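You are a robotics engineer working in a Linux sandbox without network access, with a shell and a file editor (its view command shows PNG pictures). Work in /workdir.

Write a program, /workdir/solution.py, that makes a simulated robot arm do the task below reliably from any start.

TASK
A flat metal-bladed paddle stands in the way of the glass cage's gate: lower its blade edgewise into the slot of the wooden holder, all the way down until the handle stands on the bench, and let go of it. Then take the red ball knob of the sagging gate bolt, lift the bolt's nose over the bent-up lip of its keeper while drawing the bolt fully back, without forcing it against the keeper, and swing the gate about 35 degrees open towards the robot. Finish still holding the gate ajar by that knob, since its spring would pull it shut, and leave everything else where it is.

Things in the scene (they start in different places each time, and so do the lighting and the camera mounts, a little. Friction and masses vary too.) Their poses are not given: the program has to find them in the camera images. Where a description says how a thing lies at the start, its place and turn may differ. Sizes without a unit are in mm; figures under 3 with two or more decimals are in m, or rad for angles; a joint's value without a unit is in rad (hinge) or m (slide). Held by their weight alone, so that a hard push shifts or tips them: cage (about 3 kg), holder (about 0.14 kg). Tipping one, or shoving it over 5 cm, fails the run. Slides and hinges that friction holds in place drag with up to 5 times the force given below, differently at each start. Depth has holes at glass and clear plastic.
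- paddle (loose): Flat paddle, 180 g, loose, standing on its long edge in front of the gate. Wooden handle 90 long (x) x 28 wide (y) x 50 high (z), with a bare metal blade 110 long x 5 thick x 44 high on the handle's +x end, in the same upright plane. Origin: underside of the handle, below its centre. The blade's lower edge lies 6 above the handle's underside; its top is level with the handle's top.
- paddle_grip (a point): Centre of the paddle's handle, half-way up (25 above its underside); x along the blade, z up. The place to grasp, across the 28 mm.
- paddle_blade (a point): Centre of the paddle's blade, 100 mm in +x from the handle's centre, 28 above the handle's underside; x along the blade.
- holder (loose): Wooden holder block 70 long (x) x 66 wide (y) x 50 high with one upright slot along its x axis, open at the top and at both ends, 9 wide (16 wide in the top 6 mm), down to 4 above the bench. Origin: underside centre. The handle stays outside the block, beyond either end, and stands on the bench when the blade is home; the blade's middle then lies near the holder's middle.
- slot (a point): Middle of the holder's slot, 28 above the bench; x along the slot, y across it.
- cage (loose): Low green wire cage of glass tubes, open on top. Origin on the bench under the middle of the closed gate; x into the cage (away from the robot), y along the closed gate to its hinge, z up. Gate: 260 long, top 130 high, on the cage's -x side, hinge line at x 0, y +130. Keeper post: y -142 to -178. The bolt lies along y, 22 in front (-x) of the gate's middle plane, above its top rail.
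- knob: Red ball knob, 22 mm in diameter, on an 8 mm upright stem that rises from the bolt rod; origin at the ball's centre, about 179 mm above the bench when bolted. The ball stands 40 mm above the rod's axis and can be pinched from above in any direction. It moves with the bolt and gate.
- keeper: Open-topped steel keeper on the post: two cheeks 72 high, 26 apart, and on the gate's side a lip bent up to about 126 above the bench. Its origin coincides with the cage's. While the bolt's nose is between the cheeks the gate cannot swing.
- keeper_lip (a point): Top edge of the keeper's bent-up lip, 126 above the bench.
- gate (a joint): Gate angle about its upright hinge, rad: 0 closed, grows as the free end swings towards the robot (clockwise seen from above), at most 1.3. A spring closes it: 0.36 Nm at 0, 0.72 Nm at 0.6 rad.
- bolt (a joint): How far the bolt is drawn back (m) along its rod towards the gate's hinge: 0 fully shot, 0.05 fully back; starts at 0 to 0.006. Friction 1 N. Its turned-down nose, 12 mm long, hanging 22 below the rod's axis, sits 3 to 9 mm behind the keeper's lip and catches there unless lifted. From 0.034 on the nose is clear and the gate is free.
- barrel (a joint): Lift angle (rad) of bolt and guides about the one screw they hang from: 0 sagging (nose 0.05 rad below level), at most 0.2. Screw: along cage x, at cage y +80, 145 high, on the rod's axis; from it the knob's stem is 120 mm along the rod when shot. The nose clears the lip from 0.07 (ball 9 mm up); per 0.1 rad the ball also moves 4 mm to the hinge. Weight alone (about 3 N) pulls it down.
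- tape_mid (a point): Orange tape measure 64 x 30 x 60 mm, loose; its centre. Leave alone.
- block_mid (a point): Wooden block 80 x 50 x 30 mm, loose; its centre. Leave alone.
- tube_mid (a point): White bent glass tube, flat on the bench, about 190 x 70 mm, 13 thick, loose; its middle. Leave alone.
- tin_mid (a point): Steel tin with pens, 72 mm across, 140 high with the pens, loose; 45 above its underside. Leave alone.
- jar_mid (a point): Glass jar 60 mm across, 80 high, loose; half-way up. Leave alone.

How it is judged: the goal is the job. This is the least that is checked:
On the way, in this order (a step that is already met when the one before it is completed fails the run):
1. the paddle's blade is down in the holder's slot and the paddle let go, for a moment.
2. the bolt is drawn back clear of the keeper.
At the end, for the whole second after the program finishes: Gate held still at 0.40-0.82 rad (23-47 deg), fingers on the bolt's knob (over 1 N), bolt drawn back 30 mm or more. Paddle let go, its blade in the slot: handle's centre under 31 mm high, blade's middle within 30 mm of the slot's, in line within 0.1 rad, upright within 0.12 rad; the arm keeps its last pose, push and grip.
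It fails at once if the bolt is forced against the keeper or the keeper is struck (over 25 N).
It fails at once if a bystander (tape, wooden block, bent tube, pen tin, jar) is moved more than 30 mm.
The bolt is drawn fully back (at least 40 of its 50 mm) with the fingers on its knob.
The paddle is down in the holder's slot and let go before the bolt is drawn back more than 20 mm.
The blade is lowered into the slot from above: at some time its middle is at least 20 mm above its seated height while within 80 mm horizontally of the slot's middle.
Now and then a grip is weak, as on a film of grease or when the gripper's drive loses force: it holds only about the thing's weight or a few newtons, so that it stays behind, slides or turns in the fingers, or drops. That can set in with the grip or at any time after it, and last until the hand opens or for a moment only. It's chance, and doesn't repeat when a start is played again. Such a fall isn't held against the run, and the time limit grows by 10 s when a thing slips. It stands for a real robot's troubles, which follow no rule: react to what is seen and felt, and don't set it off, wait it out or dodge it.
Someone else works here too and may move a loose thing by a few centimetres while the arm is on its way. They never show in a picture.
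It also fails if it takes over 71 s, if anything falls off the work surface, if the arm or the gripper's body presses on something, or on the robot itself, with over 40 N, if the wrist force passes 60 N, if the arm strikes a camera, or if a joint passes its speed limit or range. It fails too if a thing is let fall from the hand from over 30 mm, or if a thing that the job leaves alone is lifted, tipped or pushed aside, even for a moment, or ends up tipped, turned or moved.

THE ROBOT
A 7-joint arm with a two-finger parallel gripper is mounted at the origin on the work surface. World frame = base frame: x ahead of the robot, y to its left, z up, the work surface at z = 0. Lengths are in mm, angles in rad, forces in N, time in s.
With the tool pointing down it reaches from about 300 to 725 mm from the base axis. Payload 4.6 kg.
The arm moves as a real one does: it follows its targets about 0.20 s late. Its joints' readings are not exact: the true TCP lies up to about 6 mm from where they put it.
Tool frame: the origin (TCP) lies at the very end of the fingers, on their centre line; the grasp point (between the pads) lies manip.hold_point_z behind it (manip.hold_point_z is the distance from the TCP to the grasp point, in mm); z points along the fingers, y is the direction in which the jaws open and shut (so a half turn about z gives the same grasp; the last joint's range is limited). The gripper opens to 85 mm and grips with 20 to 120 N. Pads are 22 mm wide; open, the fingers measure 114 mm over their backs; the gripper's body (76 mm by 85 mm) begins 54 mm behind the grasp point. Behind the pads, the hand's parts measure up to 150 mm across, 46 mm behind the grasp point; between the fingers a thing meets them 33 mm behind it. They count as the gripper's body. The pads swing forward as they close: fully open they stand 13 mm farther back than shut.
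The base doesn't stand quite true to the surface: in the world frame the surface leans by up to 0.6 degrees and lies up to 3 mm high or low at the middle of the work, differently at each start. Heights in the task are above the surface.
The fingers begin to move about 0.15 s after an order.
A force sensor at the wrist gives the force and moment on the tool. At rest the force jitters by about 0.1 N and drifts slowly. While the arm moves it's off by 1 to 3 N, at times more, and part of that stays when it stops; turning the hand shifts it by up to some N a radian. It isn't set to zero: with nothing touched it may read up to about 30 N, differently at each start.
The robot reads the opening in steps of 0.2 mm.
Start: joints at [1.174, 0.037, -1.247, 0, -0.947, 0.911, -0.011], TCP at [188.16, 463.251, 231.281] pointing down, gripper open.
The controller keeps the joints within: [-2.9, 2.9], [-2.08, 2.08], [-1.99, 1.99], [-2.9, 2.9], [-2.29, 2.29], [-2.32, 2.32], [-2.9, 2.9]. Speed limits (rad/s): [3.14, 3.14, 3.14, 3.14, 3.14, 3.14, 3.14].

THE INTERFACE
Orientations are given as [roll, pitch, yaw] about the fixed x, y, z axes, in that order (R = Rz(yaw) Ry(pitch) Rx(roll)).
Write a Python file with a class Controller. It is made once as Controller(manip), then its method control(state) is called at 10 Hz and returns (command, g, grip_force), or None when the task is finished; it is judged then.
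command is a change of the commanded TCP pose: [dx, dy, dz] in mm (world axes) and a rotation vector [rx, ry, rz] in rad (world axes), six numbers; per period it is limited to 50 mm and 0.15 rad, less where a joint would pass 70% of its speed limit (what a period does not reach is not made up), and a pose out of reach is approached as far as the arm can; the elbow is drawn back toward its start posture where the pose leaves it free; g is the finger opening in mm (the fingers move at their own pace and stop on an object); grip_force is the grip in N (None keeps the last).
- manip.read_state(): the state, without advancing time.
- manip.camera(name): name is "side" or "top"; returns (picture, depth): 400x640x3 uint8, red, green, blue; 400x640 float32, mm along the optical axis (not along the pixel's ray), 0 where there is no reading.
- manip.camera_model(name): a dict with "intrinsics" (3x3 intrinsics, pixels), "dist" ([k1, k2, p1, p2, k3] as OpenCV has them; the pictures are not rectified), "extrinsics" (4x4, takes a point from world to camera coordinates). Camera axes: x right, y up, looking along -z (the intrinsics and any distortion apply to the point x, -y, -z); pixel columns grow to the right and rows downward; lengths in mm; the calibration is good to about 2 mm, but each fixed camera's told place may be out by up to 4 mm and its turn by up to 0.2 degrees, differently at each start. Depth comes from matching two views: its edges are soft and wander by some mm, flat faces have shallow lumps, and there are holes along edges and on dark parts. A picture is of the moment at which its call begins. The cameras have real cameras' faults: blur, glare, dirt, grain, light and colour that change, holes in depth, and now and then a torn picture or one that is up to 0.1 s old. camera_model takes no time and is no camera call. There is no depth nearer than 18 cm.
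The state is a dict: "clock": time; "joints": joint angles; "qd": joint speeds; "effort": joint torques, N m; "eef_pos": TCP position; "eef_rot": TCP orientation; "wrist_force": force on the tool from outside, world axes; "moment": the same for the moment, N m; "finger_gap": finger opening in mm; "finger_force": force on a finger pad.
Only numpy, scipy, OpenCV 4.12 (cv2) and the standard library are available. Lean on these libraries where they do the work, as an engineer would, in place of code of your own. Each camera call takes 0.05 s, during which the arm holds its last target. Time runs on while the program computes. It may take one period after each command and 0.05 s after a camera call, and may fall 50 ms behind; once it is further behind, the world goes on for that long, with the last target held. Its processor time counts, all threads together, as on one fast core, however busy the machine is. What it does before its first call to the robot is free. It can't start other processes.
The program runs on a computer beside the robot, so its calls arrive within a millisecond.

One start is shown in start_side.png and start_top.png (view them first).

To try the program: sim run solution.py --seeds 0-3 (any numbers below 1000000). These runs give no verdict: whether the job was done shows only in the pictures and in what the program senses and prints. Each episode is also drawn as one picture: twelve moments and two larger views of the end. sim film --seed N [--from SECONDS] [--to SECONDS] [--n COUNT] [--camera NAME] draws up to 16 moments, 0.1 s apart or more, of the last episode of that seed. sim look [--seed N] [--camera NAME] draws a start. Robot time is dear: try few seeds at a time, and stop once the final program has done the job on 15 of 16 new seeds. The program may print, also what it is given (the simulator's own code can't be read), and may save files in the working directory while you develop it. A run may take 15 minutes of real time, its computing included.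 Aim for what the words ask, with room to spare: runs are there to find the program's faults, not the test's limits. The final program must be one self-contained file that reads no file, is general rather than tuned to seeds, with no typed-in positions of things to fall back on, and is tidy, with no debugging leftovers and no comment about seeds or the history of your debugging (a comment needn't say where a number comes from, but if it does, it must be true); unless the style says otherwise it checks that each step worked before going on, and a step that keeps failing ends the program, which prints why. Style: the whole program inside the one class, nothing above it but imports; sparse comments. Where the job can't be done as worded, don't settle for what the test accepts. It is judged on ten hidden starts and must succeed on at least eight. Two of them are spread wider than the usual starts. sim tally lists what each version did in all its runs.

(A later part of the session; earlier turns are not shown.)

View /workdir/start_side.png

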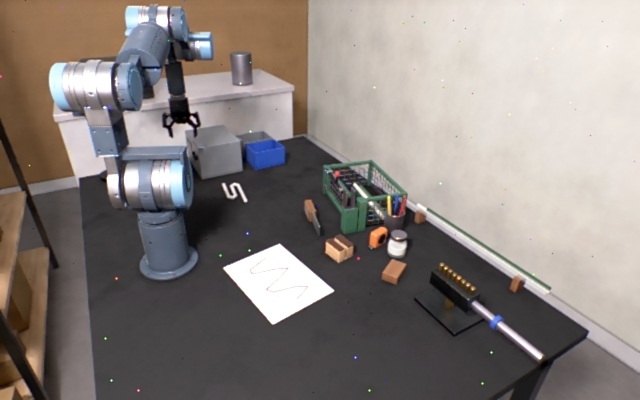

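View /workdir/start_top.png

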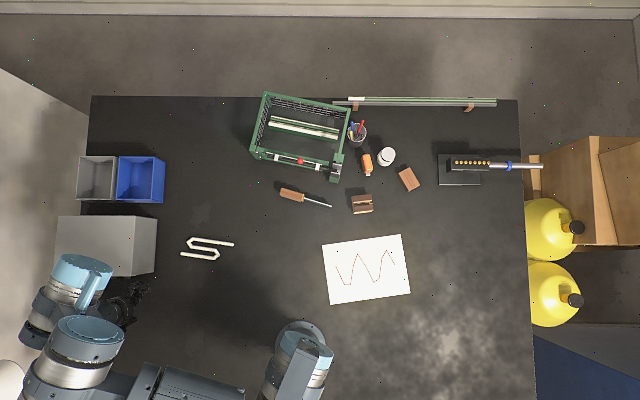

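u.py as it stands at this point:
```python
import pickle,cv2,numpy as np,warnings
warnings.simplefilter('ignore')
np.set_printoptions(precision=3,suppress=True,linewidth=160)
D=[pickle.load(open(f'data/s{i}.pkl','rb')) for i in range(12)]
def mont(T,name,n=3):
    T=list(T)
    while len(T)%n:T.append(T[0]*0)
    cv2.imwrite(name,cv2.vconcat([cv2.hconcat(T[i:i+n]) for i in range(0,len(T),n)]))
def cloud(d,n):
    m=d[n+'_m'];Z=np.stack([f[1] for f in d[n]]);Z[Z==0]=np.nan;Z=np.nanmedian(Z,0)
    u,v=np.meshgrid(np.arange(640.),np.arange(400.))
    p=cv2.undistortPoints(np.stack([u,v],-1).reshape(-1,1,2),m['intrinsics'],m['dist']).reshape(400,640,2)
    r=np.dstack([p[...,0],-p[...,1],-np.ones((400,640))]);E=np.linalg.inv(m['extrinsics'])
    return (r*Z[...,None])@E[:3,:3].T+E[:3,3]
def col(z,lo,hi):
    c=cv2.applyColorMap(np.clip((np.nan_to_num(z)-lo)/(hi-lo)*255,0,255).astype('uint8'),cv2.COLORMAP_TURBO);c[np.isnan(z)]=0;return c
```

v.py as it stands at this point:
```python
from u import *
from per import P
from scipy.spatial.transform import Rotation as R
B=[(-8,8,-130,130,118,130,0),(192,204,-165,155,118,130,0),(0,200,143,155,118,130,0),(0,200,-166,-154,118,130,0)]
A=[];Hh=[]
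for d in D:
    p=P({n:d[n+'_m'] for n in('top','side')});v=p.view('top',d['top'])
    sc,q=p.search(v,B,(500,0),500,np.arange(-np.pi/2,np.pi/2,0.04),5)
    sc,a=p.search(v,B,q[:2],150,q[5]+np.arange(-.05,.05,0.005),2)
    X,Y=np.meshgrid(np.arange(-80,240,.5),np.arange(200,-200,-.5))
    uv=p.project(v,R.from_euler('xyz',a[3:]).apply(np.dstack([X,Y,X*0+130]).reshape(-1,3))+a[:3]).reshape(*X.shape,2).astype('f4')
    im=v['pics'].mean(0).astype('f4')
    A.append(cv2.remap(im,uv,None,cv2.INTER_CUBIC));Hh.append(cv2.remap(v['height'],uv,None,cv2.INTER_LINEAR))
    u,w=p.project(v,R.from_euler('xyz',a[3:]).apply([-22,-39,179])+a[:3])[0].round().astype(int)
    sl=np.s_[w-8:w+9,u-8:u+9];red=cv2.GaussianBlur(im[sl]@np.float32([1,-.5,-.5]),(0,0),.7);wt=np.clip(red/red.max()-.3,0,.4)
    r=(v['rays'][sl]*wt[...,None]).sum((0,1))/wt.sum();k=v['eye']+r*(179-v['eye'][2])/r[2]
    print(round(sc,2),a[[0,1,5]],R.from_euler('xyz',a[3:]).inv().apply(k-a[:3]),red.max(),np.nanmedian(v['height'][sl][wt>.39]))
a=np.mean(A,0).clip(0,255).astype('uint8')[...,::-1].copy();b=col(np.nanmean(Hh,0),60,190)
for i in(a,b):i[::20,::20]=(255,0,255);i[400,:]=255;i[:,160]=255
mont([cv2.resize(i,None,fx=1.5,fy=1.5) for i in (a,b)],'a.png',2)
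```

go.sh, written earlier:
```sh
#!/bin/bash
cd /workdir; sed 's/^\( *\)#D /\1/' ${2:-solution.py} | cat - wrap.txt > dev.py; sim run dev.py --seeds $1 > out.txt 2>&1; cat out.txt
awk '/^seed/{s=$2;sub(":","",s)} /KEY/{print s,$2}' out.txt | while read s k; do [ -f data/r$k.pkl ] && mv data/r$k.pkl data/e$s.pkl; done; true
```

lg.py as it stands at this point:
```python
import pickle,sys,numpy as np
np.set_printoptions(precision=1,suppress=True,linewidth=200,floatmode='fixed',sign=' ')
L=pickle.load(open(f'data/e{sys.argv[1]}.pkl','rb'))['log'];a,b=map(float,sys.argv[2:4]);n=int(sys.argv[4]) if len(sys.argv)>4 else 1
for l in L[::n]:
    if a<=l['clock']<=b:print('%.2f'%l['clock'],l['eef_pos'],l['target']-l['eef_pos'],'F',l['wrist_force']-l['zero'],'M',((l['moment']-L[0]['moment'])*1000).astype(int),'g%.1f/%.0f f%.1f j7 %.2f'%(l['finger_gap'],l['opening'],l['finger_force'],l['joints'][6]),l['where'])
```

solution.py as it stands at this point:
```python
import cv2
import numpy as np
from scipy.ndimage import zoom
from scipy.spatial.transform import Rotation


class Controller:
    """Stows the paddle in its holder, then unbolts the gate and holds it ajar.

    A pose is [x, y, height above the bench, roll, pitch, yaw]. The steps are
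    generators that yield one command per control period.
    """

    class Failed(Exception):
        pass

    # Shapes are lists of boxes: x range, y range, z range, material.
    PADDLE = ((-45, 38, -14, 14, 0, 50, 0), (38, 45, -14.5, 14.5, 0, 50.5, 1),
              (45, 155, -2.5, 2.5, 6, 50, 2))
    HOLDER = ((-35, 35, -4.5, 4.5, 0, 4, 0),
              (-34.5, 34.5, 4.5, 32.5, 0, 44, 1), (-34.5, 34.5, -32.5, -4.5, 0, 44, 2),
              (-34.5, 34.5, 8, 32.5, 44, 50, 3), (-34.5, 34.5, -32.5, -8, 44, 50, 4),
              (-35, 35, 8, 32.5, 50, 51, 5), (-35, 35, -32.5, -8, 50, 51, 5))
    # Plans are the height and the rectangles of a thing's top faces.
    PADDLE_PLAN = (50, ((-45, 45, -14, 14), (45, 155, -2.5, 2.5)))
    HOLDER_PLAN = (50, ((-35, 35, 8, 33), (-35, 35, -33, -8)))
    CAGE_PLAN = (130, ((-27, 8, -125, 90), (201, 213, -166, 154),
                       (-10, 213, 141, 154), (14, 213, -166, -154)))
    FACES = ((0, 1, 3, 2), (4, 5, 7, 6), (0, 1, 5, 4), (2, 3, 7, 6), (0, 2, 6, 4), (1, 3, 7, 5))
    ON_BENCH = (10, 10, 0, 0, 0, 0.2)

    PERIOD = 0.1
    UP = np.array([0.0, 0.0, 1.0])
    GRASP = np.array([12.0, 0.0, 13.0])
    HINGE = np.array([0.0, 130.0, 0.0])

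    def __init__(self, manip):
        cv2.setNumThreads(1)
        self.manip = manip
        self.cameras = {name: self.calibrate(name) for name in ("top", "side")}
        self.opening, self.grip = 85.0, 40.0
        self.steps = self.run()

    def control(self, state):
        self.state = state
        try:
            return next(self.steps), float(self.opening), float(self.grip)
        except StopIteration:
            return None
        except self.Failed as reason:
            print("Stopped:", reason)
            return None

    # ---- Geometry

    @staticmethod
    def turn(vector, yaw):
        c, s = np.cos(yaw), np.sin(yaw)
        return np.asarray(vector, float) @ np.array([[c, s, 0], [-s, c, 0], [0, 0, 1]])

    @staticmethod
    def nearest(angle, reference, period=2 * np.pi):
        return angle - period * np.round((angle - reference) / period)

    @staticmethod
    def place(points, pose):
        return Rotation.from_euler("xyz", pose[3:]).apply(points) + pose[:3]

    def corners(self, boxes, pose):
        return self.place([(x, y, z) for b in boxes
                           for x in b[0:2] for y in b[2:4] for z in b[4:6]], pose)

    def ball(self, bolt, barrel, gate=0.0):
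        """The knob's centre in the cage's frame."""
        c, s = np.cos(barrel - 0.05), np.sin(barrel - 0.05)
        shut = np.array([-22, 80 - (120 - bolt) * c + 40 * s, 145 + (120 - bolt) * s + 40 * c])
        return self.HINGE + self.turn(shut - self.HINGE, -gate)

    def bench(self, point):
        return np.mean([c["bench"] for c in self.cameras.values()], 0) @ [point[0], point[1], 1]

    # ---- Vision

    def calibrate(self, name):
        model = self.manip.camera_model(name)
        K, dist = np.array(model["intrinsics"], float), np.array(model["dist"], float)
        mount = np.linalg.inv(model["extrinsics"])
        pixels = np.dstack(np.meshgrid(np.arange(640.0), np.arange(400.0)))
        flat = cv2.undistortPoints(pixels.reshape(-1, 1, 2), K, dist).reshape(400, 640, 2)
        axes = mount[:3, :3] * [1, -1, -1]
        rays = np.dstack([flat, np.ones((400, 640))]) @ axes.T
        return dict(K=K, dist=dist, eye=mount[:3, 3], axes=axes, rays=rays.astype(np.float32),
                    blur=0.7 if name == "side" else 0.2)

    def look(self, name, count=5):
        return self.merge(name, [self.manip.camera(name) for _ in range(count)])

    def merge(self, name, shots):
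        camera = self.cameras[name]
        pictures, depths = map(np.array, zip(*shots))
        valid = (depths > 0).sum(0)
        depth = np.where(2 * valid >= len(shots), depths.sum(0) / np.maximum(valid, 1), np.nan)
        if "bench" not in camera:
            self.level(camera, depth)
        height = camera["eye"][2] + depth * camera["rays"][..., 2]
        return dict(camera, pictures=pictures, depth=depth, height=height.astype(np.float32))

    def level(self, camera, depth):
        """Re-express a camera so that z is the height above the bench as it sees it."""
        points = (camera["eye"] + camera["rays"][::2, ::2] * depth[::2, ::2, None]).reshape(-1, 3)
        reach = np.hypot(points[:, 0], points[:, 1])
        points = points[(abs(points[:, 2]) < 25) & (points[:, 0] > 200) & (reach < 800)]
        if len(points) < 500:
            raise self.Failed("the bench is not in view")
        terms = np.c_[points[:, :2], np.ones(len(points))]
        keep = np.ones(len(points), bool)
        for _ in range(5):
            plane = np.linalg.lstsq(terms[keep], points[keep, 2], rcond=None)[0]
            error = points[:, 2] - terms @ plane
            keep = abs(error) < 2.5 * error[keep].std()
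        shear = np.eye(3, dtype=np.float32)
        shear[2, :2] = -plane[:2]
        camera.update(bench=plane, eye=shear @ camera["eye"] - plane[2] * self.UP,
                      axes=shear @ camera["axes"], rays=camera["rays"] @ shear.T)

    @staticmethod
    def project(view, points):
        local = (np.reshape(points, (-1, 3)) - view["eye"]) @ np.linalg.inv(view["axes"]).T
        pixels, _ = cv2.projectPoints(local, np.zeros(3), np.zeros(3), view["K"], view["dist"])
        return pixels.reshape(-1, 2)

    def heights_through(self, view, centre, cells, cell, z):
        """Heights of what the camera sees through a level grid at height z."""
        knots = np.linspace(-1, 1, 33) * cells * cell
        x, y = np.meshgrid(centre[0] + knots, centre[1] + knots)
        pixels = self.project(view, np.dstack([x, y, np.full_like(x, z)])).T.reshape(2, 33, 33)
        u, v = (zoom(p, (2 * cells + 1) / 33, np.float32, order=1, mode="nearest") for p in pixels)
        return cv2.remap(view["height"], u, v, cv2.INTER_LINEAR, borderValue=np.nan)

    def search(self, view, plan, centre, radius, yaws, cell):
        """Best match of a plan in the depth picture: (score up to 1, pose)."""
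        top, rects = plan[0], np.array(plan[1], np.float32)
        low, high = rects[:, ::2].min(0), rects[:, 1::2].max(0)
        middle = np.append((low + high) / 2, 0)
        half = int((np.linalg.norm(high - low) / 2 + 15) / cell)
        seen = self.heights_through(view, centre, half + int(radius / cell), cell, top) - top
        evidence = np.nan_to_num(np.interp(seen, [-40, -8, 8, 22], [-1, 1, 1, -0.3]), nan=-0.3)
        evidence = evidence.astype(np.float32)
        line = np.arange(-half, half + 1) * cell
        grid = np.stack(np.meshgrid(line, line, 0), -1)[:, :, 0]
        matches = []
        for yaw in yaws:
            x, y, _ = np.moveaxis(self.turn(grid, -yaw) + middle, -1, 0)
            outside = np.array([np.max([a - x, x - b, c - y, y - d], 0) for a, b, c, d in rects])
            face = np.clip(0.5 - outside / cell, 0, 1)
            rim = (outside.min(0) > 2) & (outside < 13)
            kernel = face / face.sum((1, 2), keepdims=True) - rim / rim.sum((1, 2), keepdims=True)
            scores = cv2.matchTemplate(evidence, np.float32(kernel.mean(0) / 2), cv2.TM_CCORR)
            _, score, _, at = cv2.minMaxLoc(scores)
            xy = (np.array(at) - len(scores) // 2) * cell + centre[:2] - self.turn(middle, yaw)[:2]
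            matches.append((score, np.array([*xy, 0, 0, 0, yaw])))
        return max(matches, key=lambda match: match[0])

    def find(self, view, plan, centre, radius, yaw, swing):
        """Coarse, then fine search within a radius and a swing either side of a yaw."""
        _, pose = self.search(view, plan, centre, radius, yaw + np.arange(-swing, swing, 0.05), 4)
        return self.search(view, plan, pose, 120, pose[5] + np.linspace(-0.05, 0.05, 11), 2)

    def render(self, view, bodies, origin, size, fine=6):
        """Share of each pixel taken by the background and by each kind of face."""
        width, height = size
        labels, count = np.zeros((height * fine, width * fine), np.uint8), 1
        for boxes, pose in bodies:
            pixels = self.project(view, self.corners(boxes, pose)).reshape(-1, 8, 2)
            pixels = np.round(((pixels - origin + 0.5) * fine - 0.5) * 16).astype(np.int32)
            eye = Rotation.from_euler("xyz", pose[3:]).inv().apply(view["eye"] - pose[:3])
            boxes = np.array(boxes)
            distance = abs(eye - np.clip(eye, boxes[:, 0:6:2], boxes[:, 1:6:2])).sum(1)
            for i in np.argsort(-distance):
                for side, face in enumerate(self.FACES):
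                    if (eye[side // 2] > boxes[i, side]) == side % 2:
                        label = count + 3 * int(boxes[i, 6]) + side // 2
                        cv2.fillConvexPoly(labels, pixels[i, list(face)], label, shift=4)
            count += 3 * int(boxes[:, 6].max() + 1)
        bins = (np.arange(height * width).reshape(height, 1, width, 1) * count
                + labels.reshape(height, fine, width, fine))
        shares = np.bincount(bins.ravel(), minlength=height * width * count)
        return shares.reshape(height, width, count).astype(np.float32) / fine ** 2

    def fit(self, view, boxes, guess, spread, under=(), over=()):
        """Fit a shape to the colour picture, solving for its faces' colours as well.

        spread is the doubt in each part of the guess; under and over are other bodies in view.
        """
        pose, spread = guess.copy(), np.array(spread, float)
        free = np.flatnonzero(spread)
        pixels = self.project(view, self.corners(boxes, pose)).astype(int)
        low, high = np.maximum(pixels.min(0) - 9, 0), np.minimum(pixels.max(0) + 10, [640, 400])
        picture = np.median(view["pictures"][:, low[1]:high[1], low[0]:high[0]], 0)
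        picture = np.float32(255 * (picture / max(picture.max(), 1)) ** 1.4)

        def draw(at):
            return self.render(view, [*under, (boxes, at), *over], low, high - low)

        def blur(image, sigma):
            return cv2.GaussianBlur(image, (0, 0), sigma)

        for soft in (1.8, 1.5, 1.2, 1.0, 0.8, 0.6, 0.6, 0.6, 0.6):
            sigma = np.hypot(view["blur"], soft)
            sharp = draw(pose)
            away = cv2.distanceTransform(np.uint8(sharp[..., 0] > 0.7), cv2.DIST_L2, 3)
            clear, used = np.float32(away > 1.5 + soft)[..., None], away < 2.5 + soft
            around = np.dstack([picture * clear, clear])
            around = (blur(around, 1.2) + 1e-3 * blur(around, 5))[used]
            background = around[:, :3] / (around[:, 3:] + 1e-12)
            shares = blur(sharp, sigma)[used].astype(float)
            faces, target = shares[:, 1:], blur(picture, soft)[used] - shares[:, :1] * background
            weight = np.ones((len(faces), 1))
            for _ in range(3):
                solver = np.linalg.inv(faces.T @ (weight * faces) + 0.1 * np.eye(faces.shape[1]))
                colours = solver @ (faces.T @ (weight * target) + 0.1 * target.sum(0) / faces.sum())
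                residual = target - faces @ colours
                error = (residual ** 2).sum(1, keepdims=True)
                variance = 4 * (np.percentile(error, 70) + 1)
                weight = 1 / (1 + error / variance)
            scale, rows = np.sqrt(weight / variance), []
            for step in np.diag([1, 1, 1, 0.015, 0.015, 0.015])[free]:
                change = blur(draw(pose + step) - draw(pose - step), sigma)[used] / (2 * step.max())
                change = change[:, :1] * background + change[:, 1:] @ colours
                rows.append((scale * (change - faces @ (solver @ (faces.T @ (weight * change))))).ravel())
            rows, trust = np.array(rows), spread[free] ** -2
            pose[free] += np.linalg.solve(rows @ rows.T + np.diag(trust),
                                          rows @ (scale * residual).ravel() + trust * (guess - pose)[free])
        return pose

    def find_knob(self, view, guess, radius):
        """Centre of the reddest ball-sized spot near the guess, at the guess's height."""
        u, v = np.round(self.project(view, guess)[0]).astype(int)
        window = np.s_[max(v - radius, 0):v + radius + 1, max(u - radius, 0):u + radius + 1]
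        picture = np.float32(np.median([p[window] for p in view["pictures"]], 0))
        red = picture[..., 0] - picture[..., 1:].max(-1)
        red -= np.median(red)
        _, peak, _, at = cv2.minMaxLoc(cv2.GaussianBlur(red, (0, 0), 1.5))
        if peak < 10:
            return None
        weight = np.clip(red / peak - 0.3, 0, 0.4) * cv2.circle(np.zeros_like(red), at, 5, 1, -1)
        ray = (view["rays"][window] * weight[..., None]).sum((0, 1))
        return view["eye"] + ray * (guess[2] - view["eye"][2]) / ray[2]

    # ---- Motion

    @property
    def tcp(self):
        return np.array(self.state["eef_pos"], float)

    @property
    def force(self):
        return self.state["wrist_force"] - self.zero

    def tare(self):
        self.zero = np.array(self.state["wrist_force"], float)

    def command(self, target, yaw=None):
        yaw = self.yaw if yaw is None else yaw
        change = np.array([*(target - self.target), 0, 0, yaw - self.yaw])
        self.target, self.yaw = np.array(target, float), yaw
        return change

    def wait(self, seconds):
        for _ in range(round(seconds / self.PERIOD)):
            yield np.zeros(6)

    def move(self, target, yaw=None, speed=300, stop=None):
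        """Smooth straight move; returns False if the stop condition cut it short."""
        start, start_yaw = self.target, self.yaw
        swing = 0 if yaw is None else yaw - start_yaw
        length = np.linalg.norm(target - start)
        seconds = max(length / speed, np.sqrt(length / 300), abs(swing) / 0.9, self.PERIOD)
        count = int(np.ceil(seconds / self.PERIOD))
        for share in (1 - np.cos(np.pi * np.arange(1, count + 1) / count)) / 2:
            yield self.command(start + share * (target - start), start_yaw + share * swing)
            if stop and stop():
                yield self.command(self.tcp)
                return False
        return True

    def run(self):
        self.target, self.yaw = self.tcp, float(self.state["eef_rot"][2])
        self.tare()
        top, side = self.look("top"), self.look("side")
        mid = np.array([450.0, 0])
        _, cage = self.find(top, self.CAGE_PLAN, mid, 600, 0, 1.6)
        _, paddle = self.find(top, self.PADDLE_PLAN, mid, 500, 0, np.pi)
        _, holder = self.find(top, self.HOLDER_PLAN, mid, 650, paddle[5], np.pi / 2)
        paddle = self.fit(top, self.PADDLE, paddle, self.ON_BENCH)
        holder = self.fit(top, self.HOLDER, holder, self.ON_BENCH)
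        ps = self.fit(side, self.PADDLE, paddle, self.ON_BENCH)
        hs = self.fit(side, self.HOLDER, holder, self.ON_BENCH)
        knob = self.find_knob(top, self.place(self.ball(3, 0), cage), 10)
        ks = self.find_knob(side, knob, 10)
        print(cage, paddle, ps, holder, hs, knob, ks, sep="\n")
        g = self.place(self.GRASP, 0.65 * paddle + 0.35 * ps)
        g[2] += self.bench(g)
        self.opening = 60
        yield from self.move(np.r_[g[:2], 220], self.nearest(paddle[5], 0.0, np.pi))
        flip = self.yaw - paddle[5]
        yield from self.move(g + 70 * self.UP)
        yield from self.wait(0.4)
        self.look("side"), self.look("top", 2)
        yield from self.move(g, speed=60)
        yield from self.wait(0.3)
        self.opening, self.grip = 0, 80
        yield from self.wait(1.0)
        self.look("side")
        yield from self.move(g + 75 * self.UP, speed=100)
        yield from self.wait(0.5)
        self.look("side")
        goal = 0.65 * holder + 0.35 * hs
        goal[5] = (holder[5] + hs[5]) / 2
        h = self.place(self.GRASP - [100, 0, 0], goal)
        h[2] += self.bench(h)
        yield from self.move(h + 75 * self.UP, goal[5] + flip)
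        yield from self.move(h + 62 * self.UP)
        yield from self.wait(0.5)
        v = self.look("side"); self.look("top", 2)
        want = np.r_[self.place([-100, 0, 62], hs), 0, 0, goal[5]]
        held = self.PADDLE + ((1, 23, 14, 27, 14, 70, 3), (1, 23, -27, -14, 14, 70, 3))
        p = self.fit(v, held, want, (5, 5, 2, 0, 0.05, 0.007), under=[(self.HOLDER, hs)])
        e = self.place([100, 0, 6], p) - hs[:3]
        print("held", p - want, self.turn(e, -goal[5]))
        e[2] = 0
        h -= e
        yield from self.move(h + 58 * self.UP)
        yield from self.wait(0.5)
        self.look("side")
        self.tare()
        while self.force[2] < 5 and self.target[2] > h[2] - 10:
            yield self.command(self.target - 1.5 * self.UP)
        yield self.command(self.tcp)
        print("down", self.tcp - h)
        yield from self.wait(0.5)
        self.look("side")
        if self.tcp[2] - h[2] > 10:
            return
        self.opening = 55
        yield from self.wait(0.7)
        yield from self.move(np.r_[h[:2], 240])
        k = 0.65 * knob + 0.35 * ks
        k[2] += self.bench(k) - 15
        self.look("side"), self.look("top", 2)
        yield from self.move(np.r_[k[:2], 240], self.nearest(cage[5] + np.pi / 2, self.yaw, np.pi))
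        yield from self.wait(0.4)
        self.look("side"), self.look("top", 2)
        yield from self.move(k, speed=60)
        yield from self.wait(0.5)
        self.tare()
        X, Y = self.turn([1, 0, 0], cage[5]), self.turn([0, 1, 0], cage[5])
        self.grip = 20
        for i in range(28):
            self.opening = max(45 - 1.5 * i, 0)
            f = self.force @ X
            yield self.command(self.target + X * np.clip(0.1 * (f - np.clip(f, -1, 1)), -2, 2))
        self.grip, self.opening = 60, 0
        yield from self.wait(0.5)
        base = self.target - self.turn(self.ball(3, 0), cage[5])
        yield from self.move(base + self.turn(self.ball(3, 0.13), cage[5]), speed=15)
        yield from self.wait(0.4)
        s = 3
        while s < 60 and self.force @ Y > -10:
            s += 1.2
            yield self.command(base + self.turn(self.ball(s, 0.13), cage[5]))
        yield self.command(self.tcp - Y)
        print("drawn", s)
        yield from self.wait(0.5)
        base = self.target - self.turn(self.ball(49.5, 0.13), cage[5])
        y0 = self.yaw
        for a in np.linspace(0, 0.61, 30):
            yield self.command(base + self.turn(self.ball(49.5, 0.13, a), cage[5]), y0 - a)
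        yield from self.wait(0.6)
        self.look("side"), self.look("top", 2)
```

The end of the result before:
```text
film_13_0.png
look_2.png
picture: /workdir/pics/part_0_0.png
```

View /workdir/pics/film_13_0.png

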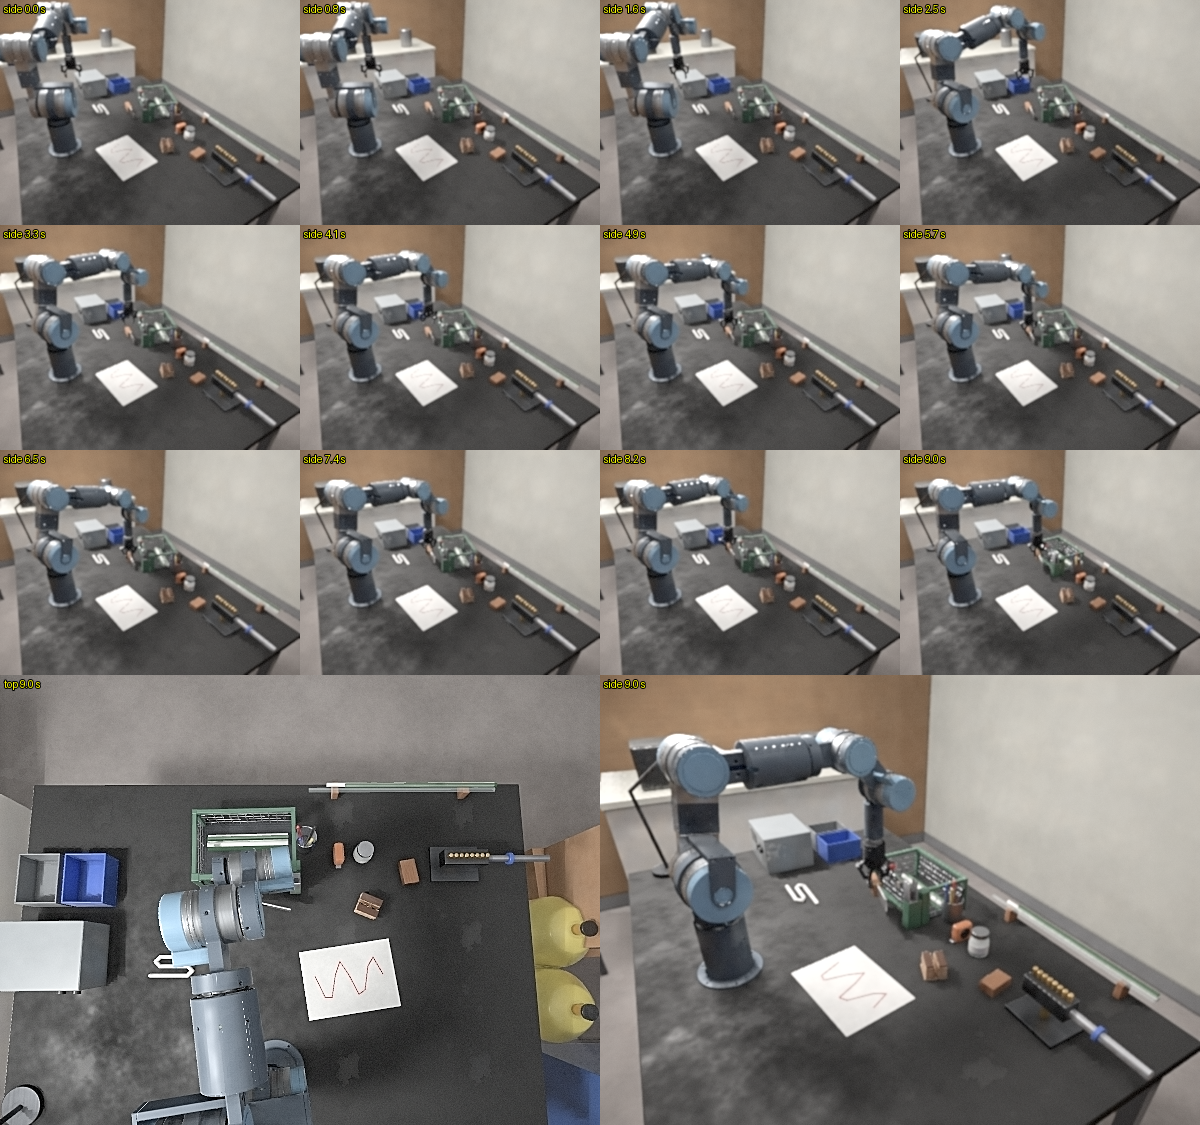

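```bash
cd /workdir; python3 - <<'E'
s=open('solution.py').read()
s=s.replace('''    # ---- Motion
''','''    # ---- Planning

    def map_obstacles(self, top, paddle, holder):
        """Points of everything that stands on the bench, bar the paddle and the holder."""
        raised = (top["height"] > 10) & (top["height"] < 220)
        raised = cv2.morphologyEx(np.uint8(raised), cv2.MORPH_OPEN, np.ones((2, 2))) & raised
        points = (top["eye"] + top["rays"] * top["depth"][..., None])[raised > 0]
        for pose, middle, size in ((paddle, 55, (112, 26)), (holder, 0, (47, 45))):
            local = self.turn(points - pose[:3], -pose[5]) - [middle, 0, 0]
            points = points[(abs(local) > [*size, 70]).any(1)]
        self.obstacles, self.layers = points, {}

    def clearance(self, poses, height):
        """Room round the paddle and the hand on it, for rows of x, y, yaw at one height."""
        x = self.GRASP[0]
        parts = ((0, 15, [(a, 0) for a in (-33, -11, 11, 33)]),
                 (0, 4, [(a, 0) for a in range(56, 156, 16)]),
                 (10, 12, [(x, -28), (x, 28)]),
                 (48, 20, [(x, b) for b in (-48, -24, 24, 48)]),
                 (80, 44, [(x, 0)]))
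        room = []
        for underside, radius, spots in parts:
            level = max(height + underside - 12, 0)
            if level not in self.layers:
                self.layers[level] = KDTree(self.obstacles[self.obstacles[:, 2] > level, :2])
            at = (poses[:, :2] @ [1, 1j])[:, None] + np.exp(1j * poses[:, 2:]) * np.dot(spots, [1, 1j])
            distance, _ = self.layers[level].query(np.dstack([at.real, at.imag]), distance_upper_bound=100)
            room.append(np.minimum(distance.min(1) - radius, 50))
        return np.min(room, 0)

    def choose_end(self, holder, cage, yaw_now):
        """Heading of the stowed paddle that leaves room for the hand and the swinging gate."""
        gate = np.vstack([self.HINGE + self.turn([(-8, -r, 0) for r in range(0, 261, 20)], -angle)
                          for angle in np.linspace(0, 0.7, 20)])
        gate = KDTree(self.place(gate, cage)[:, :2])

        def merit(yaw):
            line = holder[:3] + self.turn([(x, 0, 0) for x in (-100, -133, -66, 0, 50)], yaw)
            room = min(self.clearance(np.array([[*line[0, :2], yaw]]), 0)[0],
                       gate.query(line[:, :2])[0].min() - 15, np.linalg.norm(line[0]) - 280, 20)
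            return room - 2 * abs(self.nearest(yaw - yaw_now, 0))

        return max((holder[5], holder[5] + np.pi), key=merit)

    def plan_carry(self, start, goal, cage):
        """Lowest clear route between two rows of x, y, yaw: (height, waypoints)."""
        away = self.turn([-1, 0, 0], cage[5])
        inward = np.append(-goal[:2] / np.linalg.norm(goal[:2]), 0)
        detours = sorted(((a, b) for a in (0, 40, 80, 130, 180) for b in (0, 50, 110, 170)), key=sum)
        for height in (self.HOVER, 100, 160):
            for back, short in detours:
                stops = [start, start + back * away, goal + short * inward, goal]
                route = np.vstack([np.linspace(a, b, n) for a, b, n in zip(stops, stops[1:], (10, 50, 10))])
                gone = np.cumsum(np.linalg.norm(np.diff(route, axis=0, prepend=route[:1])[:, :2], axis=1))
                room = self.clearance(route, height)
                need = np.minimum(room[0] + 0.2 * gone, room[-1] + 0.2 * (gone[-1] - gone)) - 4
                reach = np.linalg.norm(route[:, :2], axis=1)
                if (room >= np.minimum(need, 35)).all() and reach.min() >= min(320, *reach[[0, -1]] - 20):
                    return height, [stops[1]] * bool(back) + [stops[2]] * bool(short) + [goal]
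        return 215, [goal]

    # ---- Motion
''').replace("from scipy.spatial.t","from scipy.spatial import KDTree\nfrom scipy.spatial.t").replace("    PERIOD = 0.1\n","    PERIOD = 0.1\n    HOVER = 64\n")
s=s.replace('''        yield from self.move(g + 75 * self.UP, speed=100)
        yield from self.wait(0.5)
        self.look("side")
''','').replace('''        yield from self.move(h + 75 * self.UP, goal[5] + flip)
''','''        self.map_obstacles(top, paddle, holder)
        H, way = self.plan_carry(paddle[[0, 1, 5]], np.r_[self.place([-100, 0, 0], goal)[:2], goal[5]], cage)
        print(H, way, self.choose_end(holder, cage, paddle[5]))
        yield from self.move(g + H * self.UP, speed=100)
        yield from self.wait(0.5)
        self.look("side")
        for w in way:
            yield from self.move(np.r_[w[:2], H + self.bench(w)] + self.turn(self.GRASP, w[2]), w[2] + flip)
''')
open('solution.py','w').write(s)
w=open('wrap.txt').read()
w=w.replace("""        if r is None:
            pickle.dump(dict(log=s.log, shots=s.shots, models=s.models), open('/workdir/data/r%d.pkl' % s.key, 'wb'))
""","""        pickle.dump((s.log, s.shots), s.file); s.file.flush(); s.log, s.shots = [], []
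""").replace("        super().__init__(M)","        s.file = open('/workdir/data/r%d.pkl' % s.key, 'wb'); pickle.dump(s.models, s.file)\n        super().__init__(M)")
open('wrap.txt','w').write(w)
open('ld.py','w').write('''import pickle
def load(n):
    f=open(f'/workdir/data/e{n}.pkl','rb');d=dict(models=pickle.load(f),log=[],shots=[])
    while 1:
        try:a,b=pickle.load(f)
        except Exception:return d
        d['log']+=a;d['shots']+=b
class M:
    hold_point_z=18.7
    def __init__(s,m):s.m=m
    def camera_model(s,n):return s.m[n]
''')
l=open('lg.py').read().replace("L=pickle.load(open(f'data/e{sys.argv[1]}.pkl','rb'))['log']","from ld import load\nL=load(sys.argv[1])['log']");open('lg.py','w').write(l)
E
cat > v.py <<'E'
from u import *
from ld import *
from solution import Controller as C
import time
for d in D:
    c=C(M({n:d[n+'_m'] for n in('top','side')}));top=c.merge('top',d['top']);mid=np.array([450.,0])
    s1,cage=c.find(top,c.CAGE_PLAN,mid,600,0,1.6);s2,p=c.find(top,c.PADDLE_PLAN,mid,500,0,np.pi);s3,h=c.find(top,c.HOLDER_PLAN,mid,650,p[5],np.pi/2)
    k=c.find_knob(top,c.place(c.ball(3,0),cage),10)
    t=time.time();c.map_obstacles(top,p,h);y=c.choose_end(h,cage,p[5]);g=np.r_[(h[:3]+c.turn([-100,0,0],y))[:2],y]
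    print(np.array([s1,s2,s3]),c.turn(k-cage[:3],-cage[5])[:2],round(y-h[5],1),c.clearance(np.array([p[[0,1,5]],g]),0),c.plan_carry(p[[0,1,5]],g,cage),round(time.time()-t,2))
E
python3 v.py;  ./go.sh 0; python3 lg.py 0 0 60
```

```text
[0.611 0.779 0.773] [-21.127 -38.06 ] 0.0 [21.51 50.  ] (64, [array([390.893, 256.057,  -1.742]), array([ 454.156, -171.163,   -1.972]), array([ 557.088, -209.956,   -1.972])]) 0.05
[0.656 0.781 0.779] [-19.596 -37.283] 0.0 [35.767  2.905] (64, [array([414.134, 239.816,  -1.612]), array([ 465.16 , -346.04 ,   -1.542])]) 0.03
[0.601 0.826 0.813] [-19.829 -38.273] 0.0 [15.865  8.243] (64, [array([437.943,  32.898,  -1.502]), array([ 440.023, -318.025,   -1.772])]) 0.03
[0.595 0.794 0.776] [-21.283 -36.537] 0.0 [42.555  2.594] (64, [array([ 563.159, -300.004,   -1.562])]) 0.02
[0.599 0.818 0.758] [-19.385 -34.624] 0.0 [24.847 50.   ] (64, [array([ 499.157, -138.133,   -1.622])]) 0.02
[0.617 0.735 0.762] [-21.605 -34.996] 0.0 [46.406 50.   ] (64, [array([ 377.978, -152.445,   -1.792])]) 0.02
[0.602 0.649 0.772] [-21.187 -38.332] 0.0 [14.618  7.511] (64, [array([340.137,  57.998,  -1.582]), array([ 470.332, -352.376,   -1.352])]) 0.03
[0.598 0.831 0.741] [-20.905 -37.847] 0.0 [37.898 21.002] (64, [array([316.707, 279.2  ,  -1.332]), array([ 617.075, -171.469,   -1.742])]) 0.03
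[0.596 0.804 0.777] [-21.275 -40.057] 0.0 [15.192  6.324] (64, [array([ 425.042, -213.83 ,   -1.762])]) 0.03
[0.593 0.855 0.817] [-21.538 -37.466] 0.0 [27.244 15.62 ] (64, [array([ 435.608, -281.127,   -1.892])]) 0.03
[0.607 0.8   0.779] [-19.969 -34.849] 0.0 [26.49 50.  ] (64, [array([482.948,  93.602,  -1.482]), array([ 467.101, -131.147,   -1.722])]) 0.03
[0.62  0.751 0.725] [-20.057 -37.244] 0.0 [49.682  3.188] (64, [array([ 490.159, -304.017,   -1.552])]) 0.02
seed 0: stopped at 13.01 s: the program stopped with an error, or used up its computing time (13.01 s, 0.66 s of it while the program computed)
  peaks (forces smoothed over 0.04 s; joint_speed as a share of its limit): {'wrist_N': 17.0, 'joint_speed': 0.36}
  printed:
    Traceback (most recent call last):
      File "/workdir/dev.py", line 480, in control
        pickle.dump((s.log, s.shots), s.file); s.file.flush(); s.log, s.shots = [], []
        ~~~~~~~~~~~^^^^^^^^^^^^^^^^^^^^^^^^^^
    OSError: [Errno 27] File too large
    KEY 746413
    [613.854 162.431   0.      0.      0.     -0.3  ]
    [515.435 220.401   0.      0.      0.     -1.735]
    [509.837 216.448   0.      0.      0.     -1.755]
    [ 520.296 -302.482    0.       0.       0.      -1.962]
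    [ 517.316 -303.628    0.       0.       0.      -1.958]
    [582.473 133.514 179.102]
    [580.455 133.255 179.102]
    64 [array([391.241, 258.819,  -1.735]), array([ 454.299, -171.514,   -1.96 ]), array([ 557.209, -210.367,   -1.96 ])] -1.9618694364593021
    held [ 2.472 -2.206  1.15   0.    -0.026 -0.02 ] [ 0.896  0.992 71.717]
seed 0 drawn, picture: /workdir/pics/film_14_0.png
1 run
0.05 [ 188.1  463.1  231.0] [ 4.1 -3.2 -0.1] F [ 0.0  0.0  0.0] M [ 0  0  0] g85.4/60 f0.0 j7 -0.01 move
1.19 [ 188.2  463.1  231.0] [ 15.9 -12.7  -0.6] F [-0.3  0.0 -0.1] M [ 3 15 -3] g85.4/60 f0.0 j7 -0.01 move
1.29 [ 190.5  461.8  231.2] [ 32.9 -26.6  -1.4] F [-1.0  0.2 -0.0] M [ 37  50   8] g79.9/60 f0.0 j7 -0.02 move
1.39 [ 197.7  456.4  231.0] [ 51.3 -41.5  -2.1] F [-1.0  1.2 -0.2] M [ 31  57   2] g66.3/60 f0.0 j7 -0.04 move
1.49 [ 211.1  445.9  230.6] [ 68.5 -55.2  -2.7] F [-0.5  1.2  0.1] M [ 47  51   3] g60.0/60 f0.0 j7 -0.08 move
1.59 [ 231.2  430.6  230.0] [ 82.5 -67.0  -3.2] F [-1.2  1.5  0.6] M [ 34  31   0] g60.0/60 f0.0 j7 -0.15 move
1.69 [ 257.2  410.8  229.1] [ 92.6 -75.6  -3.6] F [-0.6  0.1 -0.6] M [ 47  41   3] g60.0/60 f0.0 j7 -0.23 move
1.79 [ 287.7  387.4  228.1] [ 98.1 -80.7  -3.8] F [-1.8  1.0 -0.7] M [ 34  19   5] g60.0/60 f0.0 j7 -0.33 move
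1.89 [ 320.7  360.9  226.8] [ 99.2 -81.2  -3.7] F [ 0.8  0.1  0.3] M [ 23  23   8] g60.0/60 f0.0 j7 -0.44 move
1.99 [ 355.6  333.7  225.3] [ 95.0 -78.4  -3.2] F [ 0.1  0.8  0.3] M [34  4 -2] g60.0/60 f0.0 j7 -0.56 move
2.09 [ 390.1  306.5  224.2] [ 86.1 -71.4  -3.0] F [ 0.1  0.2 -0.2] M [ 38 -15   8] g60.0/60 f0.0 j7 -0.67 move
2.19 [ 422.5  280.5  223.1] [ 72.9 -60.7  -2.6] F [-0.9  0.1 -0.4] M [ 20 -26   1] g60.0/60 f0.0 j7 -0.77 move
2.29 [ 451.4  257.2  222.2] [ 56.0 -46.8  -2.0] F [ 0.9  0.4  0.4] M [  7 -39  10] g60.0/60 f0.0 j7 -0.86 move
2.39 [ 475.1  237.6  221.3] [ 36.3 -30.4  -1.3] F [-0.1 -1.0 -0.7] M [ 20 -42   3] g60.0/60 f0.0 j7 -0.93 move
2.49 [ 492.7  223.0  220.5] [ 18.8 -15.8  -7.1] F [-0.5 -0.5 -0.5] M [ 16 -57   8] g60.0/60 f0.0 j7 -0.98 move
2.59 [ 503.2  214.0  219.8] [  8.2  -6.8 -24.6] F [-0.4 -0.5  0.2] M [ 25 -47   8] g60.0/60 f0.0 j7 -1.01 move
2.69 [ 508.0  209.8  216.8] [  3.5  -2.6 -48.0] F [-0.6 -0.1  0.6] M [35  4 -1] g60.0/60 f0.0 j7 -1.02 move
2.79 [ 510.7  208.7  206.7] [  0.7  -1.5 -67.3] F [ 0.1  0.4  0.4] M [44 -8 11] g60.0/60 f0.0 j7 -1.03 move
2.89 [ 511.5  208.2  187.7] [ -0.1  -1.0 -74.8] F [-0.4 -1.1  1.2] M [ 63   6   4] g60.0/60 f0.0 j7 -1.03 move
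2.99 [ 511.9  208.1  163.1] [ -0.5  -0.9 -68.5] F [-0.5 -1.2  0.3] M [50 -5 -1] g60.0/60 f0.0 j7 -1.03 move
3.09 [ 511.9  208.0  137.1] [ -0.5  -0.8 -49.0] F [-0.1  1.7  0.1] M [60 -7  4] g60.0/60 f0.0 j7 -1.03 move
3.19 [ 511.5  207.8  114.6] [ -0.1  -0.6 -26.5] F [-0.4 -0.6 -0.5] M [ 50   3   3] g60.0/60 f0.0 j7 -1.03 wait
3.29 [ 511.2  207.6   99.8] [  0.2  -0.4 -11.7] F [-0.3  0.0 -1.1] M [56  4 -2] g60.0/60 f0.0 j7 -1.03 wait
3.39 [ 511.3  207.5   93.0] [ 0.1 -0.3 -4.9] F [-0.6 -0.0 -0.1] M [ 52   1   0] g60.0/60 f0.0 j7 -1.03 wait
3.49 [ 511.6  207.5   90.4] [-0.1 -0.3 -2.3] F [-0.4  0.4 -0.1] M [ 63   2   7] g60.0/60 f0.0 j7 -1.03 wait
3.59 [ 511.7  207.5   89.4] [-0.2 -0.3 -2.5] F [-0.6  0.4 -0.0] M [ 66   0   1] g60.0/60 f0.0 j7 -1.03 move
4.04 [ 511.5  207.4   88.4] [-0.1 -0.2 -5.0] F [-0.3  0.2  0.2] M [ 60   0   8] g60.0/60 f0.0 j7 -1.03 move
4.14 [ 511.6  207.4   87.7] [-0.1 -0.2 -9.9] F [-0.6 -0.3 -0.0] M [60 -3  7] g60.0/60 f0.0 j7 -1.03 move
4.24 [ 511.6  207.4   85.7] [ -0.2  -0.2 -15.1] F [-0.3 -0.1  0.7] M [ 47 -11  10] g60.0/60 f0.0 j7 -1.03 move
4.34 [ 511.6  207.4   81.7] [ -0.1  -0.2 -19.6] F [-0.6 -0.1 -0.1] M [ 55   1   3] g60.0/60 f0.0 j7 -1.03 move
4.44 [ 511.6  207.4   76.0] [ -0.1  -0.2 -22.9] F [-0.3 -0.0  0.3] M [ 54   0   5] g60.0/60 f0.0 j7 -1.03 move
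4.54 [ 511.6  207.4   68.8] [ -0.1  -0.2 -24.8] F [-0.1  0.6 -0.1] M [60 -2 12] g60.0/60 f0.0 j7 -1.03 move
4.64 [ 511.6  207.4   60.6] [ -0.1  -0.2 -25.0] F [ 0.3  0.1  0.0] M [56 -5  6] g60.0/60 f0.0 j7 -1.03 move
4.74 [ 511.5  207.4   51.9] [ -0.1  -0.2 -23.5] F [-0.3 -0.4  0.3] M [ 57   0   1] g60.0/60 f0.0 j7 -1.03 move
4.84 [ 511.5  207.4   43.3] [ -0.1  -0.2 -20.5] F [-0.4  0.0  0.1] M [57 -9  4] g60.0/60 f0.0 j7 -1.03 move
4.94 [ 511.5  207.4   35.4] [ -0.1  -0.2 -16.1] F [ 0.2  0.2  0.4] M [67 -9  4] g60.0/60 f0.0 j7 -1.03 move
5.04 [ 511.5  207.4   28.7] [ -0.1  -0.2 -10.6] F [-0.5 -0.4 -0.3] M [52 -2 11] g60.0/60 f0.0 j7 -1.03 move
5.14 [ 511.5  207.4   23.7] [-0.1 -0.2 -5.6] F [-1.1 -0.2 -1.1] M [ 58   8   5] g60.0/60 f0.0 j7 -1.03 wait
5.24 [ 511.5  207.4   20.6] [-0.0 -0.2 -2.5] F [-0.3 -0.2  0.1] M [63 -7  8] g60.0/60 f0.0 j7 -1.03 wait
5.34 [ 511.5  207.4   19.3] [-0.1 -0.2 -1.2] F [-0.3  0.1  0.1] M [62 -6 10] g60.0/60 f0.0 j7 -1.03 wait
5.44 [ 511.6  207.4   18.8] [-0.1 -0.2 -0.7] F [-0.6  0.2  0.3] M [ 50   1   1] g60.0/0 f0.0 j7 -1.03 wait
5.54 [ 511.6  207.4   18.6] [-0.1 -0.2 -0.5] F [-0.3 -0.0 -0.2] M [ 59 -11   2] g60.0/0 f0.0 j7 -1.03 wait
5.64 [ 511.6  207.4   18.5] [-0.1 -0.2 -0.4] F [-0.4  0.1 -0.2] M [51 -5  8] g54.1/0 f0.0 j7 -1.03 wait
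5.74 [ 511.5  207.4   18.4] [-0.1 -0.2 -0.3] F [-0.1  0.2  0.0] M [60 -3  0] g39.3/0 f0.0 j7 -1.03 wait
5.84 [ 511.6  207.4   18.6] [-0.2 -0.2 -0.5] F [-7.3 -2.7 16.6] M [-340 1618  132] g27.1/0 f77.5 j7 -1.03 wait
5.94 [ 511.6  207.4   18.6] [-0.2 -0.2 -0.5] F [-7.1 -1.5 15.3] M [-174 1532  107] g27.1/0 f77.6 j7 -1.03 wait
6.04 [ 511.6  207.4   18.6] [-0.2 -0.2 -0.5] F [-7.0 -1.7 15.5] M [-180 1531   98] g27.1/0 f77.6 j7 -1.03 wait
6.14 [ 511.6  207.4   18.6] [-0.1 -0.2 -0.5] F [-7.0 -1.6 15.6] M [-176 1532  103] g27.1/0 f77.6 j7 -1.03 wait
6.24 [ 511.6  207.4   18.6] [-0.1 -0.2 -0.5] F [-7.2 -1.3 15.4] M [-191 1526   98] g27.1/0 f77.6 j7 -1.03 wait
6.34 [ 511.6  207.4   18.6] [-0.2 -0.2 -0.5] F [-6.9 -1.6 15.4] M [-175 1527   98] g27.1/0 f77.6 j7 -1.03 wait
6.44 [ 511.6  207.4   18.6] [-0.2 -0.2  2.7] F [-7.1 -1.5 15.5] M [-169 1529  103] g27.1/0 f77.6 j7 -1.03 move
6.79 [ 511.6  207.4   18.6] [-0.1 -0.2 11.6] F [-6.1 -1.1 14.8] M [-106 1347  100] g27.1/0 f77.6 j7 -1.03 move
6.89 [ 511.6  207.4   19.0] [-0.2 -0.2 23.9] F [-0.1 -0.1 -2.2] M [ 81 -28   6] g26.9/0 f78.7 j7 -1.03 move
6.99 [ 511.1  207.2   24.0] [ 0.3 -0.0 33.3] F [-0.1  0.0 -2.4] M [77  3 -1] g26.9/0 f78.7 j7 -1.03 move
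7.09 [ 511.3  207.3   33.7] [ 0.1 -0.1 36.4] F [-0.8  0.5 -2.0] M [78 -8  3] g26.9/0 f78.7 j7 -1.03 move
7.19 [ 511.7  207.4   46.1] [-0.2 -0.2 32.8] F [-0.4  0.4 -1.4] M [90 -4  0] g26.9/0 f78.7 j7 -1.03 move
7.29 [ 511.9  207.5   59.0] [-0.5 -0.3 23.1] F [-0.9  0.1 -2.3] M [75 -3  6] g26.9/0 f78.7 j7 -1.03 move
7.39 [ 512.0  207.5   69.9] [-0.5 -0.3 12.2] F [-0.7  0.4 -0.6] M [77 -4  7] g26.9/0 f78.7 j7 -1.03 wait
7.49 [ 511.9  207.4   77.0] [-0.5 -0.2  5.1] F [-0.4  0.4 -1.1] M [ 86   0   3] g26.9/0 f78.7 j7 -1.03 wait
7.59 [ 511.7  207.4   80.2] [-0.3 -0.2  1.9] F [-0.3  0.2 -2.0] M [89 -4 -2] g26.9/0 f78.7 j7 -1.03 wait
7.69 [ 511.6  207.3   81.4] [-0.1 -0.1  0.7] F [-0.2  0.4 -2.0] M [78 -4  8] g26.9/0 f78.7 j7 -1.03 wait
7.79 [ 511.5  207.3   81.9] [-0.0 -0.1  0.2] F [-0.2  0.3 -2.3] M [81 -8  3] g26.9/0 f78.7 j7 -1.03 wait
7.89 [ 511.5  207.3   82.1] [-6.1  1.9  0.0] F [-0.1  0.2 -2.1] M [ 75 -11   0] g26.9/0 f78.7 j7 -1.03 move
8.24 [ 511.5  207.3   82.6] [-23.1   7.4  -0.4] F [ 0.2  0.1 -1.9] M [ 63 -61  10] g26.9/0 f78.7 j7 -1.03 move
8.34 [ 508.5  208.1   83.1] [-44.6  14.5  -0.7] F [ 0.4 -0.5 -1.2] M [ 50 -93   4] g26.9/0 f78.7 j7 -1.03 move
8.44 [ 498.5  211.5   82.9] [-61.8  20.0  -0.5] F [-0.0 -0.7 -2.1] M [ 47 -87  10] g26.9/0 f78.7 j7 -1.01 move
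8.54 [ 481.0  217.5   83.1] [-68.8  22.0  -0.5] F [ 0.6 -0.2 -2.4] M [ 70 -73   6] g26.9/0 f78.7 j7 -0.99 move
8.64 [ 458.4  225.2   83.5] [-63.1  19.8  -0.8] F [-0.2 -1.8 -2.4] M [ 82 -24   3] g26.9/0 f78.7 j7 -0.96 move
8.74 [ 434.4  233.2   83.7] [-45.1  13.8  -1.0] F [ 0.2  0.2 -1.6] M [ 103   33    2] g26.9/0 f78.7 j7 -0.92 move
8.84 [ 413.6  239.8   83.8] [-23.7   2.5  -1.1] F [-1.7  0.5 -2.5] M [ 100   74    0] g26.9/0 f78.7 j7 -0.89 move
8.94 [ 400.0  243.7   83.7] [ -8.1 -15.2  -1.1] F [-1.9  0.2 -2.2] M [ 119   83   13] g26.9/0 f78.7 j7 -0.87 move
9.04 [ 394.1  243.2   83.4] [  0.9 -37.2  -1.0] F [-1.0  0.7 -1.6] M [ 147   28    1] g26.9/0 f78.7 j7 -0.87 move
9.14 [ 392.7  236.1   83.1] [  6.6 -60.2  -1.0] F [-0.3  1.3 -1.5] M [181  28  -1] g26.9/0 f78.7 j7 -0.87 move
9.24 [ 394.1  220.6   82.9] [ 10.3 -81.0  -1.0] F [-0.5  1.4 -2.6] M [ 170    9    2] g26.9/0 f78.7 j7 -0.90 move
9.34 [ 397.5  197.4   82.7] [ 12.7 -98.9  -1.2] F [-0.0  1.4 -2.1] M [ 156    3    1] g26.9/0 f78.7 j7 -0.93 move
9.44 [ 402.2  167.3   82.6] [  14.2 -112.7   -1.3] F [-0.7  1.5 -0.3] M [ 141    0    8] g26.9/0 f78.7 j7 -0.98 move
9.54 [ 407.7  131.4   82.3] [  14.9 -121.7   -1.4] F [ 0.2  0.8 -3.6] M [ 122   10   10] g26.9/0 f78.7 j7 -1.05 move
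9.64 [ 413.8   91.3   82.0] [  15.0 -125.5   -1.4] F [ 1.9 -1.1 -1.2] M [ 85   1   1] g26.9/0 f78.7 j7 -1.12 move
9.74 [ 420.0   48.7   81.6] [  14.7 -123.9   -1.3] F [ 0.4  0.1 -1.7] M [ 66 -48  20] g26.9/0 f78.7 j7 -1.20 move
9.84 [ 425.6    5.4   80.8] [  14.2 -117.0   -0.7] F [-0.3  0.5 -1.3] M [ 50   8   8] g26.9/0 f78.7 j7 -1.28 move
9.94 [431.5 -36.6  80.5] [  12.5 -105.0   -0.7] F [-0.6  1.0 -3.2] M [ 26 -11   3] g26.9/0 f78.7 j7 -1.35 move
10.04 [436.7 -75.8  80.3] [ 10.5 -88.2  -0.7] F [ 0.1  0.8 -2.6] M [  6 -11   6] g26.9/0 f78.7 j7 -1.42 move
10.14 [ 441.0 -110.4   80.0] [  8.1 -67.5  -0.5] F [ 0.4  0.4 -3.4] M [-15 -11  11] g26.9/0 f78.7 j7 -1.48 move
10.24 [ 444.4 -138.9   79.8] [  5.3 -43.7  -0.3] F [-1.5  0.4 -1.4] M [-22  -1  19] g26.9/0 f78.7 j7 -1.52 move
10.34 [ 446.7 -159.9   79.6] [  8.1 -24.7  -0.1] F [ 0.0 -1.3 -2.7] M [-54   2  23] g26.9/0 f78.7 j7 -1.55 move
10.44 [ 448.3 -172.7   79.5] [ 20.8 -17.3  -0.1] F [-0.6  0.3 -1.9] M [-16  30   9] g26.9/0 f78.7 j7 -1.56 move
10.54 [ 451.8 -179.5   79.6] [ 38.0 -18.2  -0.3] F [-0.0 -0.3 -1.7] M [ 25  78  10] g26.9/0 f78.7 j7 -1.57 move
10.64 [ 460.6 -185.0   79.8] [ 52.0 -21.4  -0.7] F [-0.5 -1.0 -2.1] M [ 44  76   6] g26.9/0 f78.7 j7 -1.58 move
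10.74 [ 475.4 -191.4   80.0] [ 57.9 -22.8  -0.9] F [-0.1 -0.6 -1.5] M [ 62  60   8] g26.9/0 f78.7 j7 -1.58 move
10.84 [ 494.5 -199.3   80.2] [ 53.0 -20.2  -1.1] F [-0.5 -0.8 -3.1] M [ 37  23   5] g26.9/0 f78.7 j7 -1.58 move
10.94 [ 514.7 -207.4   80.1] [ 37.9 -14.1  -1.1] F [ 0.8 -0.8 -2.3] M [ 39 -11  11] g26.9/0 f78.7 j7 -1.57 move
11.04 [ 532.2 -214.1   79.8] [20.5 -7.4 -2.8] F [ 1.2 -0.7 -1.6] M [ 19 -57  17] g26.9/0 f78.7 j7 -1.57 move
11.14 [ 543.5 -218.4   79.2] [ 9.1 -3.0 -2.3] F [-0.1 -0.3 -1.7] M [ 12 -52  16] g26.9/0 f78.7 j7 -1.57 wait
11.24 [ 548.9 -220.4   78.2] [ 3.7 -1.1 -1.3] F [ 0.3  0.2 -2.2] M [ 35 -26   9] g26.9/0 f78.7 j7 -1.57 wait
11.34 [ 551.0 -221.0   77.6] [ 1.7 -0.5 -0.6] F [-0.0  0.2 -2.3] M [ 47   8   8] g26.9/0 f78.7 j7 -1.57 wait
11.44 [ 551.9 -221.2   77.4] [ 0.7 -0.3 -0.4] F [-0.0 -0.1 -2.4] M [ 38   2   7] g26.9/0 f78.7 j7 -1.57 wait
11.54 [ 552.4 -221.3   77.3] [ 0.3 -0.2 -0.4] F [-0.1  0.0 -2.2] M [ 47   0   6] g26.9/0 f78.7 j7 -1.57 wait
11.64 [ 552.6 -221.3   77.3] [-0.2  0.4 -2.4] F [-0.3 -0.0 -1.8] M [ 44  13  11] g26.9/0 f78.7 j7 -1.57 move
12.16 [ 552.7 -221.3   77.2] [-0.7  1.1 -4.3] F [-0.1  0.4 -2.1] M [47 -5  7] g26.9/0 f78.7 j7 -1.57 move
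12.26 [ 553.1 -221.3   76.9] [-1.0  1.0 -4.0] F [ 0.2  0.4 -1.8] M [ 43   4   5] g26.9/0 f78.7 j7 -1.57 wait
12.36 [ 552.8 -220.8   75.2] [-0.7  0.5 -2.3] F [ 0.2  0.4 -2.4] M [ 45  15  20] g26.9/0 f78.7 j7 -1.57 wait
12.46 [ 552.5 -220.4   74.0] [-0.4  0.2 -1.1] F [-0.3  0.3 -2.0] M [ 53  12  17] g26.9/0 f78.7 j7 -1.57 wait
12.56 [ 552.4 -220.3   73.5] [-0.3  0.1 -0.6] F [ 0.0  0.2 -2.0] M [ 53   6  20] g26.9/0 f78.7 j7 -1.57 wait
12.66 [ 552.4 -220.3   73.4] [-0.3  0.0 -0.4] F [ 0.4  0.2 -1.6] M [ 34   8   2] g26.9/0 f78.7 j7 -1.57 wait
```

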